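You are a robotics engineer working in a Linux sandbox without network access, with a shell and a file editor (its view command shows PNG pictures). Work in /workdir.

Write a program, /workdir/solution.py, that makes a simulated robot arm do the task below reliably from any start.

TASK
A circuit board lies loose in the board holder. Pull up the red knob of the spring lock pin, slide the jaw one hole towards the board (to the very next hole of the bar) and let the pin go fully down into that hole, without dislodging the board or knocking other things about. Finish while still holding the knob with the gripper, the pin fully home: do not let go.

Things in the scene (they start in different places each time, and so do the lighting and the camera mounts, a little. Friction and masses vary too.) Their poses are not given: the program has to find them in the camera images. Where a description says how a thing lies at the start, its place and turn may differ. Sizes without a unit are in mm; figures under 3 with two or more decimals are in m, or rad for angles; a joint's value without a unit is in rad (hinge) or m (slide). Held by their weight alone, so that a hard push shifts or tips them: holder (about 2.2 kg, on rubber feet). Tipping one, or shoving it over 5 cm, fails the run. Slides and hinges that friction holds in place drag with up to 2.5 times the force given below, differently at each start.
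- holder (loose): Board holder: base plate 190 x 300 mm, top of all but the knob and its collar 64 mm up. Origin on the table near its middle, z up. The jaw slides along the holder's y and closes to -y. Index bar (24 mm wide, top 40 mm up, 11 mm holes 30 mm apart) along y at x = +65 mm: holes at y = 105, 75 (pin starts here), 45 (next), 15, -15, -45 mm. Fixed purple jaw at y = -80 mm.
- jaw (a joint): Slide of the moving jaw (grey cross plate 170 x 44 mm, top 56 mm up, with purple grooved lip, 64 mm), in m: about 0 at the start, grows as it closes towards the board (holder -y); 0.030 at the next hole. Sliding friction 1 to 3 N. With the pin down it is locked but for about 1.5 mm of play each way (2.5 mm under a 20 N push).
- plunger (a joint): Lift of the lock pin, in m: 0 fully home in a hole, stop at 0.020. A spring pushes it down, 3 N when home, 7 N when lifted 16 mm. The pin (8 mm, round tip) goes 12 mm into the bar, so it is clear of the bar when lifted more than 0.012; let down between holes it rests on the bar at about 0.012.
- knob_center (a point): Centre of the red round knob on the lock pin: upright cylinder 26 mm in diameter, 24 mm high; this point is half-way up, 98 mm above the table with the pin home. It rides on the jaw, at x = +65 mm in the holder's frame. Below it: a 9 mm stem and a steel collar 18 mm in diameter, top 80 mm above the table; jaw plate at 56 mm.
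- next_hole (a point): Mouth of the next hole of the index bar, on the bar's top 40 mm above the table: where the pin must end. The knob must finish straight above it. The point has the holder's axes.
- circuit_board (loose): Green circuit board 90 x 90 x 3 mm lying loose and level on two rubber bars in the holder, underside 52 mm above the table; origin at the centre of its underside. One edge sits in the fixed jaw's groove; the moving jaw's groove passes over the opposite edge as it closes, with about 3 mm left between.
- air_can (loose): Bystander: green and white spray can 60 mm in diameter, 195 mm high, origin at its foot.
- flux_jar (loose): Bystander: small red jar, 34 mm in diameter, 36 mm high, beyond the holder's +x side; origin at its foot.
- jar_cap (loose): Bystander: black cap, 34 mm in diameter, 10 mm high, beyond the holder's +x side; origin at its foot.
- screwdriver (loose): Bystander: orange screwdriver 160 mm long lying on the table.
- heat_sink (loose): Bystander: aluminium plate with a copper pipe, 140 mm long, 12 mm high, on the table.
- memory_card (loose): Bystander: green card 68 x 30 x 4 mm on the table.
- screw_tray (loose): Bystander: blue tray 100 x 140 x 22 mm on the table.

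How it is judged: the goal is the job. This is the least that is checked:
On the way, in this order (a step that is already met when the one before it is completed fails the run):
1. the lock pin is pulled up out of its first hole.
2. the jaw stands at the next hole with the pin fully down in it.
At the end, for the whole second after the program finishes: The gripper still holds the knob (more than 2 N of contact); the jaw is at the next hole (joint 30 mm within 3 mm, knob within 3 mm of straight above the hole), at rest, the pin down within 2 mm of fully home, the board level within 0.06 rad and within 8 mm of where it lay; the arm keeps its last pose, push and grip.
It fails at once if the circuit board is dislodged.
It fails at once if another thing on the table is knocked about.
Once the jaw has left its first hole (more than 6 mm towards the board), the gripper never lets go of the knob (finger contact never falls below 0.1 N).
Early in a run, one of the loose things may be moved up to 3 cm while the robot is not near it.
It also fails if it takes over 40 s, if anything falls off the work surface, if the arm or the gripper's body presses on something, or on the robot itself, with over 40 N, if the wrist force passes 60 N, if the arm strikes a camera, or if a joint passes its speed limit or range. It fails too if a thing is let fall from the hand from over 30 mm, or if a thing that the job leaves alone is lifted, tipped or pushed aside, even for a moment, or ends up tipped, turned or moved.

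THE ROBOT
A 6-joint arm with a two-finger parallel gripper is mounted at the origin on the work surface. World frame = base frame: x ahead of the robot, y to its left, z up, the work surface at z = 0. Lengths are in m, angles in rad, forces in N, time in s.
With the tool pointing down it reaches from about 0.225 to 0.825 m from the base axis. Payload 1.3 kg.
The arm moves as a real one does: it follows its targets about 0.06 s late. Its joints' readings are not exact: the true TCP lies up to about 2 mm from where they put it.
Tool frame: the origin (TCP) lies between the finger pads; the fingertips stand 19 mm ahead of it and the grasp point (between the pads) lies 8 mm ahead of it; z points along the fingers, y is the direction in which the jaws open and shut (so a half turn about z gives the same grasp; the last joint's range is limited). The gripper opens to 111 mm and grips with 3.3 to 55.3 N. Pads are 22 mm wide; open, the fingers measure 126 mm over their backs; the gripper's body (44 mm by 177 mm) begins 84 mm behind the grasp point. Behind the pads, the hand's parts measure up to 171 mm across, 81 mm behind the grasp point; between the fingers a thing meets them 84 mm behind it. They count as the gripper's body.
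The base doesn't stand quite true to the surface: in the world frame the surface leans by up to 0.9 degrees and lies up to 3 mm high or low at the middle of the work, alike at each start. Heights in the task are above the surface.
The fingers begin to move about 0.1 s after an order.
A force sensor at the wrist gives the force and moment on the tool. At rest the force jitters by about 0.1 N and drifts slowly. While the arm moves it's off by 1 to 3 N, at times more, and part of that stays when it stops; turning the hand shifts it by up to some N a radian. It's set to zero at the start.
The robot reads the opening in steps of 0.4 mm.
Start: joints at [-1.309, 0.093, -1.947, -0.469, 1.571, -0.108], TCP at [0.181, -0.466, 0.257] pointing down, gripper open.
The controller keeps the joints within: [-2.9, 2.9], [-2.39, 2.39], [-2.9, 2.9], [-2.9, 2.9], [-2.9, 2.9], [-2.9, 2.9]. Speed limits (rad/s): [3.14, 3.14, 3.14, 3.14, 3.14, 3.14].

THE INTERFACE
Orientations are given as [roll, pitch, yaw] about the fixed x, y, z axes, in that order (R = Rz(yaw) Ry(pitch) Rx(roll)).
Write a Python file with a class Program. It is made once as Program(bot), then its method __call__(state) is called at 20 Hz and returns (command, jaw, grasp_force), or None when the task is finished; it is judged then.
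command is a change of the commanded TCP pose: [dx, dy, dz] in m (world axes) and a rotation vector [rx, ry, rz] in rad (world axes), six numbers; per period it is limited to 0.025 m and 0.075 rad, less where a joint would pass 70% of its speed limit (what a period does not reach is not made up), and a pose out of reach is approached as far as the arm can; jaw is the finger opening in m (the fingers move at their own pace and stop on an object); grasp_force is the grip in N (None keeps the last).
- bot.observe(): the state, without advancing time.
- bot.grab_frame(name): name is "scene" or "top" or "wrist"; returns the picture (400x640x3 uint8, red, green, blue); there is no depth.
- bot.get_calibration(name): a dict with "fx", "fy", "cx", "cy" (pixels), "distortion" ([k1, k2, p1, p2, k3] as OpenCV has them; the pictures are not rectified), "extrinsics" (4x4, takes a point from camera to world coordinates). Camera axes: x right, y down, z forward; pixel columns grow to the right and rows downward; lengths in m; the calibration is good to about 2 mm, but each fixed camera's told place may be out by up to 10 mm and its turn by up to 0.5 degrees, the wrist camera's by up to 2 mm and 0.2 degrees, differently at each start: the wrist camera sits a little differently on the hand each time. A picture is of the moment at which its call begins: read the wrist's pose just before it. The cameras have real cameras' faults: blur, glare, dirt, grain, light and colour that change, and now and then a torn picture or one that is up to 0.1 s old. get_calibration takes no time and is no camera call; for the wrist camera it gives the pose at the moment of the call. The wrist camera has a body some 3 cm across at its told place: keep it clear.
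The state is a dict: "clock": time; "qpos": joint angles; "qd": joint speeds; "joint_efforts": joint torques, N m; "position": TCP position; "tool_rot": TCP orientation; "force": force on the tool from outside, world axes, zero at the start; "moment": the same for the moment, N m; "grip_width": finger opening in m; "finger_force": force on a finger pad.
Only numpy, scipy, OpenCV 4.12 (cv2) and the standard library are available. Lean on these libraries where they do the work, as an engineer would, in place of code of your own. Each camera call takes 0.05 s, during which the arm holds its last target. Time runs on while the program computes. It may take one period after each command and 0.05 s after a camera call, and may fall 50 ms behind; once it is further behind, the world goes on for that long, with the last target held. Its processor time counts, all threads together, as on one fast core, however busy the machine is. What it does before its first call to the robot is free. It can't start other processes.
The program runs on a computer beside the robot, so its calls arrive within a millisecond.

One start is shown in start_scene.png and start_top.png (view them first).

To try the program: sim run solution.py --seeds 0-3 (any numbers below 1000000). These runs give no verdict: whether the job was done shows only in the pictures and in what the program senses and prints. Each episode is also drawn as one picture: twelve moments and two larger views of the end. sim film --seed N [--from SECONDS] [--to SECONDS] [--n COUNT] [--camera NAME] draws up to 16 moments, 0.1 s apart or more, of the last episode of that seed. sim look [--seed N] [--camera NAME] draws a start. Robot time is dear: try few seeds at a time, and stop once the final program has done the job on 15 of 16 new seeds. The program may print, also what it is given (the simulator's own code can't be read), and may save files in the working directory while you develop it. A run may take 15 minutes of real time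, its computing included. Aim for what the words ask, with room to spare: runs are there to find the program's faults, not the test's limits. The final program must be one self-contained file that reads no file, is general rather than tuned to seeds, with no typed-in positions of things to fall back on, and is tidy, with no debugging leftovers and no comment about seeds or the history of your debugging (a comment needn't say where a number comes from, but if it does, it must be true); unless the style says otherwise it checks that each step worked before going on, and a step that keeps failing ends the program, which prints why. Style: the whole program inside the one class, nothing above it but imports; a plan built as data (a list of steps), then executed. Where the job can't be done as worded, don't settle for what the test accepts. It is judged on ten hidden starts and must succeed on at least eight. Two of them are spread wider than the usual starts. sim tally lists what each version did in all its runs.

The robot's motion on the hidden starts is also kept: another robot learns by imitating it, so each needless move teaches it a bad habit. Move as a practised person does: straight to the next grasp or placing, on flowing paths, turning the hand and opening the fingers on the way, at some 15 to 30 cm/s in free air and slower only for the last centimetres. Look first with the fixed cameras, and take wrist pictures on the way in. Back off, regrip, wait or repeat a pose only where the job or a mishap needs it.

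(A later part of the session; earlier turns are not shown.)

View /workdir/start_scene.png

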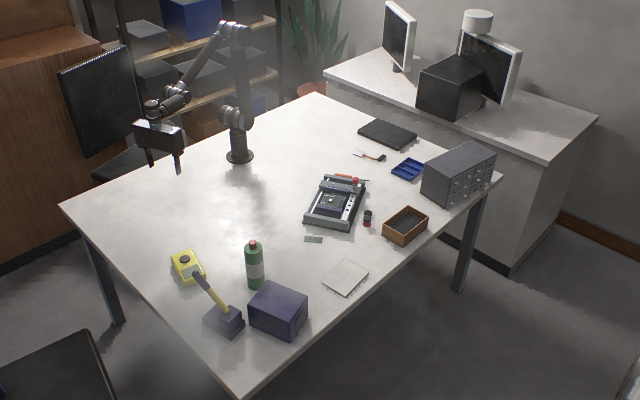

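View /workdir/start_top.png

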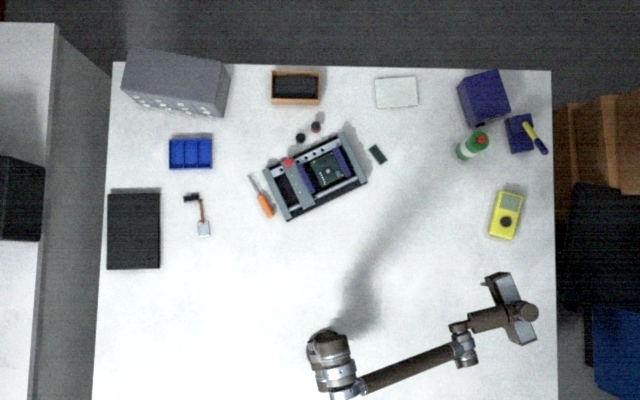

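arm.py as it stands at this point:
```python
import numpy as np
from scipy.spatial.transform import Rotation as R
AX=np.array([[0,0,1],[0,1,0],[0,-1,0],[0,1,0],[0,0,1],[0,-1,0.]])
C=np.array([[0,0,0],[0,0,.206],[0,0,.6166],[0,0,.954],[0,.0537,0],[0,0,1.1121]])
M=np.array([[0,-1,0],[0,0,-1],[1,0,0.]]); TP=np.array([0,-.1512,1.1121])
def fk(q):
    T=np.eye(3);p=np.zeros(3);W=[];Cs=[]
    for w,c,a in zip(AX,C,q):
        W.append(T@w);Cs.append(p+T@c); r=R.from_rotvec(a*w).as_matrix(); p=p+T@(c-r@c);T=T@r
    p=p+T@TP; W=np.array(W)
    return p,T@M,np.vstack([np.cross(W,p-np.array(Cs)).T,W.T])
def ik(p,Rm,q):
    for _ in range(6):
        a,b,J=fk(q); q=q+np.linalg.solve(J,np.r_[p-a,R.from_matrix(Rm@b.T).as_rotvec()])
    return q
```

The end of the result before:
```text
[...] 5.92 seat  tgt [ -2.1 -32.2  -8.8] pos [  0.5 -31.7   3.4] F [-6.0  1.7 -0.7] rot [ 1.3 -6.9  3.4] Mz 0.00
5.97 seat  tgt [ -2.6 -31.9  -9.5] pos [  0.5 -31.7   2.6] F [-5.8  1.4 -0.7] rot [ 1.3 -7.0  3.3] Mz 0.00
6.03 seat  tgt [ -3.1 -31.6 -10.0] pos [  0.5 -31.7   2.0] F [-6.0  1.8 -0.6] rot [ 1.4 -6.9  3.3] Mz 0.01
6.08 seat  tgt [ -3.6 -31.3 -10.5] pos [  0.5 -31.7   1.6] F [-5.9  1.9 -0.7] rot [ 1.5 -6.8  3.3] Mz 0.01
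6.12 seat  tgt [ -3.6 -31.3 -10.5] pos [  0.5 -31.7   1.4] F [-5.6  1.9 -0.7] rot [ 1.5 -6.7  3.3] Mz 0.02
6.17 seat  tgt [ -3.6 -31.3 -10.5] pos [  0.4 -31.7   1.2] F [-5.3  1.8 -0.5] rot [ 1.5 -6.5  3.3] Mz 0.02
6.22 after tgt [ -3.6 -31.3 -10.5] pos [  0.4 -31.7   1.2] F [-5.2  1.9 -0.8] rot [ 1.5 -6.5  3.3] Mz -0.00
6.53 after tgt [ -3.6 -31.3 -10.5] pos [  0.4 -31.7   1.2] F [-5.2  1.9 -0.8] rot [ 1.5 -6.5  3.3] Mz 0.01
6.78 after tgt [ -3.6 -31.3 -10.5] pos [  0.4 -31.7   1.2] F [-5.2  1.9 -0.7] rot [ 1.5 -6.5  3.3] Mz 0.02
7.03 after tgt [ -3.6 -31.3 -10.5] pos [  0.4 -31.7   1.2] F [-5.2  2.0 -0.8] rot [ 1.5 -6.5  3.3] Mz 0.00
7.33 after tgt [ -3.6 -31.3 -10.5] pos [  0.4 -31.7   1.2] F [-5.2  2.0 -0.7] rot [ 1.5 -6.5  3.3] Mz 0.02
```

```bash
cd /workdir; cat > j4.py <<'E'
import pickle,numpy as np,cv2,glob
from arm import *
np.set_printoptions(precision=1,suppress=True,linewidth=220,formatter={'float':lambda v:'%5.1f'%v})
L=pickle.load(open('data/p2.pkl','rb'))
qt=np.array([ik(s['target'],R.from_euler('xyz',[np.pi,0,s['yaw']]).as_matrix(),s['qpos']) for s in L])
q,tau,t=[np.array([s[k] for s in L]) for k in('qpos','joint_efforts','clock')]
k=[i for i,s in enumerate(L) if s['tag']=='con']; kp=np.array([500,1590,1150,420,85,30])
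e0=qt[k[0]-1]-q[k[0]]
for i in k[::1]:
    if not (i-k[0]<14 or 74<i-k[0]<112 or (i-k[0])%5==0): continue
    e=qt[i-1]-q[i]; s=L[i]
    print('%.2f'%t[i],'err',(e-e0)*1e3,'I',(tau[i]-tau[k[0]]-kp*(e-e0))[:4],'F',s['force'],'%.1f'%np.linalg.norm(s['force']),'dp',(L[i-1]['target']-s['position'])*1e3)
E
python3 j4.py
```

```text
18.18 err [  0.0   0.0   0.0   0.0   0.0   0.0] I [  0.0   0.0   0.0   0.0] F [  0.8  -0.4  -2.0] 2.2 dp [ -0.2  -0.8  -0.6]
18.23 err [  0.6   0.0   0.1  -0.0  -1.6   0.6] I [ -0.1  -0.2  -0.1   0.1] F [  0.4  -0.5  -1.7] 1.8 dp [ -0.2  -0.7  -0.6]
18.27 err [  1.1   0.1   0.1  -0.1  -2.9   1.2] I [ -0.4  -0.3  -0.2   0.2] F [  0.4   0.4  -1.6] 1.7 dp [ -0.2  -0.7  -0.6]
18.32 err [  0.4   0.0   0.0  -0.0  -1.1   0.7] I [ -0.3  -0.3  -0.1   0.2] F [  0.8   0.1  -1.7] 1.9 dp [ -0.2  -0.7  -0.6]
18.38 err [  0.0   0.0   0.0   0.0  -0.0   1.1] I [  0.0  -0.4  -0.1   0.3] F [  0.9  -0.0  -1.9] 2.0 dp [ -0.2  -0.8  -0.6]
18.43 err [  0.1   0.0   0.0   0.0  -0.1   1.5] I [  0.0  -0.5  -0.2   0.3] F [  0.8   0.1  -1.8] 2.0 dp [ -0.2  -0.8  -0.6]
18.48 err [ -0.1  -0.0   0.0   0.0   0.5   1.9] I [  0.0  -0.5  -0.2   0.5] F [  1.0   0.0  -2.1] 2.3 dp [ -0.2  -0.8  -0.6]
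18.52 err [ -0.2  -0.0   0.0   0.1   0.8   2.2] I [  0.1  -0.6  -0.2   0.5] F [  1.0   0.1  -2.0] 2.2 dp [ -0.2  -0.8  -0.6]
18.57 err [ -0.4  -1.9   0.8   2.8   1.2   2.5] I [  0.1  -0.1  -0.8  -0.1] F [  1.0   0.2  -1.9] 2.2 dp [ -0.2  -0.8   0.4]
18.62 err [ -0.6  -3.8   1.6   5.5   1.6   2.7] I [  0.2  -0.4  -1.2  -0.3] F [  1.1   0.2  -2.3] 2.5 dp [ -0.2  -0.8   1.4]
18.68 err [ -0.6  -5.7   1.9   6.9   1.8   3.0] I [  0.1  -0.6  -1.0  -0.6] F [  3.1  -0.2  -2.3] 3.9 dp [ -0.2  -0.8   2.4]
18.73 err [ -0.5  -7.6   2.1   8.1   1.6   3.3] I [ -0.0  -1.1  -0.7  -0.8] F [  5.2  -0.4  -2.5] 5.7 dp [ -0.1  -0.8   3.4]
18.77 err [ -0.4  -7.4   1.8   6.7   2.5   3.4] I [ -0.1  -1.4  -0.2   0.1] F [  5.8  -0.9  -1.7] 6.1 dp [  0.0  -0.6   3.4]
18.82 err [  0.1  -7.3   1.8   6.0   2.0   3.6] I [ -0.4  -0.9  -0.2   0.3] F [  5.1  -0.1  -1.2] 5.2 dp [  0.2  -0.3   3.4]
18.93 err [  0.3  -7.2   1.9   5.8   2.3   3.6] I [ -0.4  -0.7  -0.3   0.4] F [  4.8  -0.6  -0.8] 4.9 dp [  0.2  -0.2   3.4]
19.18 err [  0.3  -7.2   1.8   5.7   2.2   3.6] I [ -0.5  -0.7  -0.3   0.4] F [  4.8  -0.5  -0.8] 4.9 dp [  0.2  -0.2   3.4]
19.43 err [  0.3  -7.2   1.8   5.7   2.1   3.6] I [ -0.5  -0.8  -0.3   0.4] F [  4.8  -0.5  -0.8] 4.9 dp [  0.2  -0.2   3.4]
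19.68 err [  0.3  -7.2   1.8   5.7   2.2   3.6] I [ -0.5  -0.7  -0.3   0.3] F [  4.8  -0.6  -0.9] 4.9 dp [  0.2  -0.2   3.4]
19.93 err [  0.3  -7.2   1.8   5.7   2.2   3.6] I [ -0.5  -0.8  -0.3   0.4] F [  4.9  -0.5  -0.8] 4.9 dp [  0.2  -0.2   3.4]
20.18 err [  0.7 -10.0   3.2   7.2   2.1   3.9] I [ -0.7   1.6  -1.1  -0.2] F [  6.7  -1.2  -3.2] 7.5 dp [  0.8  -0.1   5.4]
20.43 err [  0.7 -11.4   5.4   5.7   1.7   4.7] I [ -0.8   2.6  -2.7   0.2] F [  6.2  -1.1  -5.4] 8.3 dp [  2.2  -0.5   7.3]
20.68 err [  0.8 -12.5   7.6   4.5   1.3   5.2] I [ -0.7   3.6  -4.1   0.5] F [  6.0  -1.0  -6.8] 9.1 dp [  3.5  -0.8   9.0]
20.93 err [  0.8 -12.9   8.1   4.2   1.2   5.3] I [ -0.6   3.9  -4.7   0.6] F [  5.2  -1.1  -7.3] 9.0 dp [  3.8  -0.9   9.5]
21.18 err [  0.8 -13.2   8.1   4.2   1.2   5.3] I [ -0.7   4.2  -4.7   0.6] F [  5.7  -1.1  -7.1] 9.2 dp [  3.8  -0.9   9.6]
21.43 err [  0.7 -12.3   7.7   3.0   1.2   5.3] I [ -0.7   3.0  -4.2   1.1] F [  5.7  -0.8  -7.0] 9.0 dp [  3.8  -0.9   9.2]
21.68 err [  0.8 -12.3   7.7   3.0   1.2   5.3] I [ -0.7   2.9  -4.2   1.1] F [  5.6  -0.9  -7.1] 9.1 dp [  3.8  -0.9   9.2]
21.93 err [  0.8 -12.3   7.7   3.0   1.2   5.3] I [ -0.7   3.0  -4.3   1.1] F [  5.6  -0.8  -7.0] 9.0 dp [  3.8  -0.9   9.2]
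21.98 err [  0.7 -12.3   7.7   3.0   1.2   5.3] I [ -0.7   2.9  -4.2   1.1] F [  5.7  -0.8  -6.9] 9.0 dp [  3.8  -0.9   9.2]
22.02 err [  0.8 -12.3   7.7   3.0   1.2   5.3] I [ -0.7   3.0  -4.2   1.1] F [  5.7  -0.8  -7.0] 9.0 dp [  3.8  -0.9   9.2]
22.07 err [  0.7 -12.3   7.7   3.0   1.2   5.3] I [ -0.6   2.9  -4.2   1.0] F [  5.6  -0.8  -7.0] 9.0 dp [  3.8  -0.9   9.2]
22.12 err [  0.8 -12.3   7.7   3.0   1.2   5.3] I [ -0.7   2.9  -4.2   1.2] F [  5.6  -0.8  -7.0] 9.0 dp [  3.8  -0.9   9.2]
22.18 err [  0.7 -12.3   7.7   3.0   1.2   5.3] I [ -0.8   2.9  -4.3   1.1] F [  5.6  -0.8  -6.9] 8.9 dp [  3.8  -0.9   9.2]
22.23 err [  0.7 -11.6   7.4   1.9   1.2   5.3] I [ -0.7   2.8  -4.0   1.4] F [  5.6  -0.8  -7.0] 9.0 dp [  3.8  -0.9   8.8]
22.27 err [  0.8 -10.8   7.0   0.8   1.2   5.3] I [ -0.8   2.7  -3.9   1.4] F [  5.6  -0.8  -7.0] 9.0 dp [  3.8  -0.9   8.4]
22.32 err [  0.7 -10.1   6.6  -0.3   1.2   5.3] I [ -0.8   2.5  -3.6   1.4] F [  5.6  -0.8  -7.0] 9.0 dp [  3.8  -0.9   8.0]
22.38 err [  0.8  -9.4   6.3  -1.4   1.2   5.3] I [ -0.7   2.2  -3.4   1.5] F [  5.7  -0.8  -7.0] 9.1 dp [  3.8  -0.9   7.6]
22.43 err [  0.8  -8.6   5.9  -2.5   1.2   5.3] I [ -0.7   1.9  -3.2   1.5] F [  5.7  -0.8  -6.9] 9.0 dp [  3.8  -0.9   7.2]
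22.48 err [  0.7  -7.9   5.7  -3.1   1.3   5.3] I [ -0.7   1.6  -3.2   1.8] F [  5.1  -0.7  -6.9] 8.6 dp [  3.8  -0.9   6.8]
22.52 err [  0.7  -7.2   5.6  -3.8   1.3   5.3] I [ -0.7   1.3  -3.2   1.9] F [  4.4  -0.5  -6.9] 8.2 dp [  3.7  -0.9   6.4]
22.57 err [  0.7  -6.4   5.4  -4.5   1.4   5.3] I [ -0.6   1.0  -3.1   2.1] F [  3.7  -0.4  -6.7] 7.7 dp [  3.7  -0.9   6.0]
22.62 err [  0.7  -5.7   5.2  -5.2   1.4   5.3] I [ -0.6   0.2  -3.0   2.2] F [  3.1  -0.5  -6.7] 7.4 dp [  3.7  -0.9   5.6]
22.68 err [  0.6  -5.0   5.1  -5.6   1.5   5.2] I [ -0.5  -1.7  -2.4   2.2] F [  2.3  -0.4  -6.7] 7.1 dp [  3.7  -0.9   5.2]
22.73 err [  0.6  -4.2   5.0  -6.1   1.6   5.2] I [ -0.6  -3.2  -2.0   2.1] F [  1.3  -0.0  -6.5] 6.7 dp [  3.7  -0.9   4.8]
22.77 err [  0.5  -3.5   4.9  -6.4   1.9   5.2] I [ -0.4  -4.7  -1.5   2.0] F [  0.4   0.3  -6.6] 6.6 dp [  3.7  -0.9   4.4]
22.82 err [  0.5  -2.8   4.8  -6.8   2.1   5.1] I [ -0.4  -6.0  -1.0   1.9] F [ -0.5   0.9  -6.5] 6.6 dp [  3.7  -0.9   4.0]
22.88 err [  0.2  -2.1   4.8  -7.1   2.7   5.1] I [ -0.3  -7.1  -0.6   1.8] F [ -1.6   1.0  -6.3] 6.6 dp [  3.6  -0.9   3.6]
22.93 err [ -0.0  -1.4   4.7  -7.3   3.3   5.0] I [ -0.1  -8.0  -0.2   1.6] F [ -2.7   1.1  -6.1] 6.8 dp [  3.6  -0.9   3.2]
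22.98 err [ -0.3  -0.6   4.7  -7.5   3.9   4.9] I [ -0.2  -8.7   0.2   1.4] F [ -3.8   1.0  -6.4] 7.5 dp [  3.6  -1.0   2.8]
23.02 err [ -0.6   0.1   4.6  -7.7   4.5   4.8] I [ -0.0  -9.4   0.5   1.3] F [ -5.0   1.1  -6.1] 7.9 dp [  3.5  -1.0   2.4]
23.07 err [ -0.9   0.9   4.6  -7.9   5.1   4.7] I [ -0.0 -10.0   1.0   1.1] F [ -6.2   1.0  -5.5] 8.3 dp [  3.5  -1.0   1.9]
23.12 err [ -1.2   1.7   4.5  -8.2   5.6   4.6] I [ -0.0 -10.3   1.2   1.0] F [ -7.4   1.3  -5.1] 9.1 dp [  3.4  -1.1   1.5]
23.18 err [ -1.3   2.4   4.3  -8.8   6.0   4.6] I [  0.1 -10.6   1.2   1.1] F [ -8.1   1.4  -5.2] 9.8 dp [  3.4  -1.1   1.1]
23.23 err [ -1.5   3.2   4.1  -9.4   5.9   4.5] I [  0.1 -10.9   1.2   1.2] F [ -8.6   1.7  -5.1] 10.2 dp [  3.3  -1.2   0.6]
23.27 err [ -1.7   3.9   3.8  -9.8   5.9   4.5] I [  0.3 -11.2   1.3   1.3] F [ -8.8   1.7  -5.2] 10.4 dp [  3.2  -1.3   0.2]
23.32 err [ -2.3   4.7   3.5 -10.0   5.9   4.3] I [  0.6 -11.5   1.5   1.3] F [ -8.8   1.8  -5.2] 10.4 dp [  3.0  -1.6  -0.3]
23.38 err [ -3.1   5.4   3.2 -10.0   6.0   4.1] I [  1.0 -11.8   1.7   1.3] F [ -8.6   1.7  -5.2] 10.2 dp [  2.7  -2.0  -0.9]
23.43 err [ -4.0   6.2   2.8  -9.9   6.2   3.8] I [  1.5 -12.1   1.9   1.3] F [ -8.4   1.7  -5.1] 10.0 dp [  2.4  -2.4  -1.5]
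23.48 err [ -4.8   6.2   2.7  -8.8   6.3   3.6] I [  1.9 -12.2   1.9   0.9] F [ -8.2   1.3  -5.4] 9.9 dp [  2.1  -2.8  -1.7]
23.52 err [ -5.4   6.2   2.7  -8.3   6.6   3.4] I [  2.1 -12.4   2.1   0.7] F [ -7.9   1.7  -5.5] 9.8 dp [  2.0  -3.1  -1.8]
23.57 err [ -5.5   6.2   2.7  -8.1   6.5   3.4] I [  2.2 -12.6   2.1   0.7] F [ -7.8   1.5  -5.3] 9.5 dp [  1.9  -3.1  -1.9]
23.62 err [ -5.4   6.1   2.7  -8.1   6.4   3.5] I [  2.2 -12.5   2.1   0.7] F [ -7.7   1.4  -5.4] 9.5 dp [  1.9  -3.1  -1.8]
23.68 err [ -5.4   6.2   2.7  -8.1   6.5   3.4] I [  2.2 -12.6   2.1   0.7] F [ -8.1   1.3  -5.3] 9.7 dp [  1.9  -3.1  -1.9]
23.73 err [ -5.4   6.1   2.7  -8.1   6.5   3.4] I [  2.2 -12.6   2.1   0.7] F [ -7.9   1.3  -5.3] 9.6 dp [  1.9  -3.1  -1.8]
23.93 err [ -5.5   6.1   2.7  -8.1   6.5   3.4] I [  2.2 -12.6   2.1   0.7] F [ -7.8   1.3  -5.4] 9.6 dp [  1.9  -3.1  -1.8]
24.18 err [ -5.4   6.2   2.7  -8.1   6.5   3.5] I [  2.2 -12.5   2.1   0.7] F [ -7.9   1.4  -5.4] 9.7 dp [  1.9  -3.1  -1.9]
24.43 err [ -5.4   6.2   2.7  -8.1   6.5   3.5] I [  2.2 -12.6   2.1   0.7] F [ -7.8   1.3  -5.3] 9.5 dp [  1.9  -3.1  -1.9]
24.68 err [ -5.8   7.3   0.3  -8.4   6.6   3.2] I [  2.3 -14.0   3.6   0.9] F [ -7.6   1.7  -4.7] 9.1 dp [  0.8  -3.1  -3.4]
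24.93 err [ -5.8   6.8   0.5  -7.7   6.6   3.2] I [  2.3 -13.0   3.4   0.6] F [ -8.1   1.7  -4.7] 9.5 dp [  0.8  -3.1  -3.2]
25.18 err [ -5.8   6.9   0.5  -7.7   6.6   3.2] I [  2.3 -13.0   3.4   0.6] F [ -8.1   1.5  -4.7] 9.5 dp [  0.8  -3.1  -3.2]
25.43 err [ -5.8   6.9   0.5  -7.7   6.7   3.2] I [  2.3 -13.1   3.4   0.6] F [ -8.1   1.6  -4.8] 9.6 dp [  0.8  -3.1  -3.2]
```

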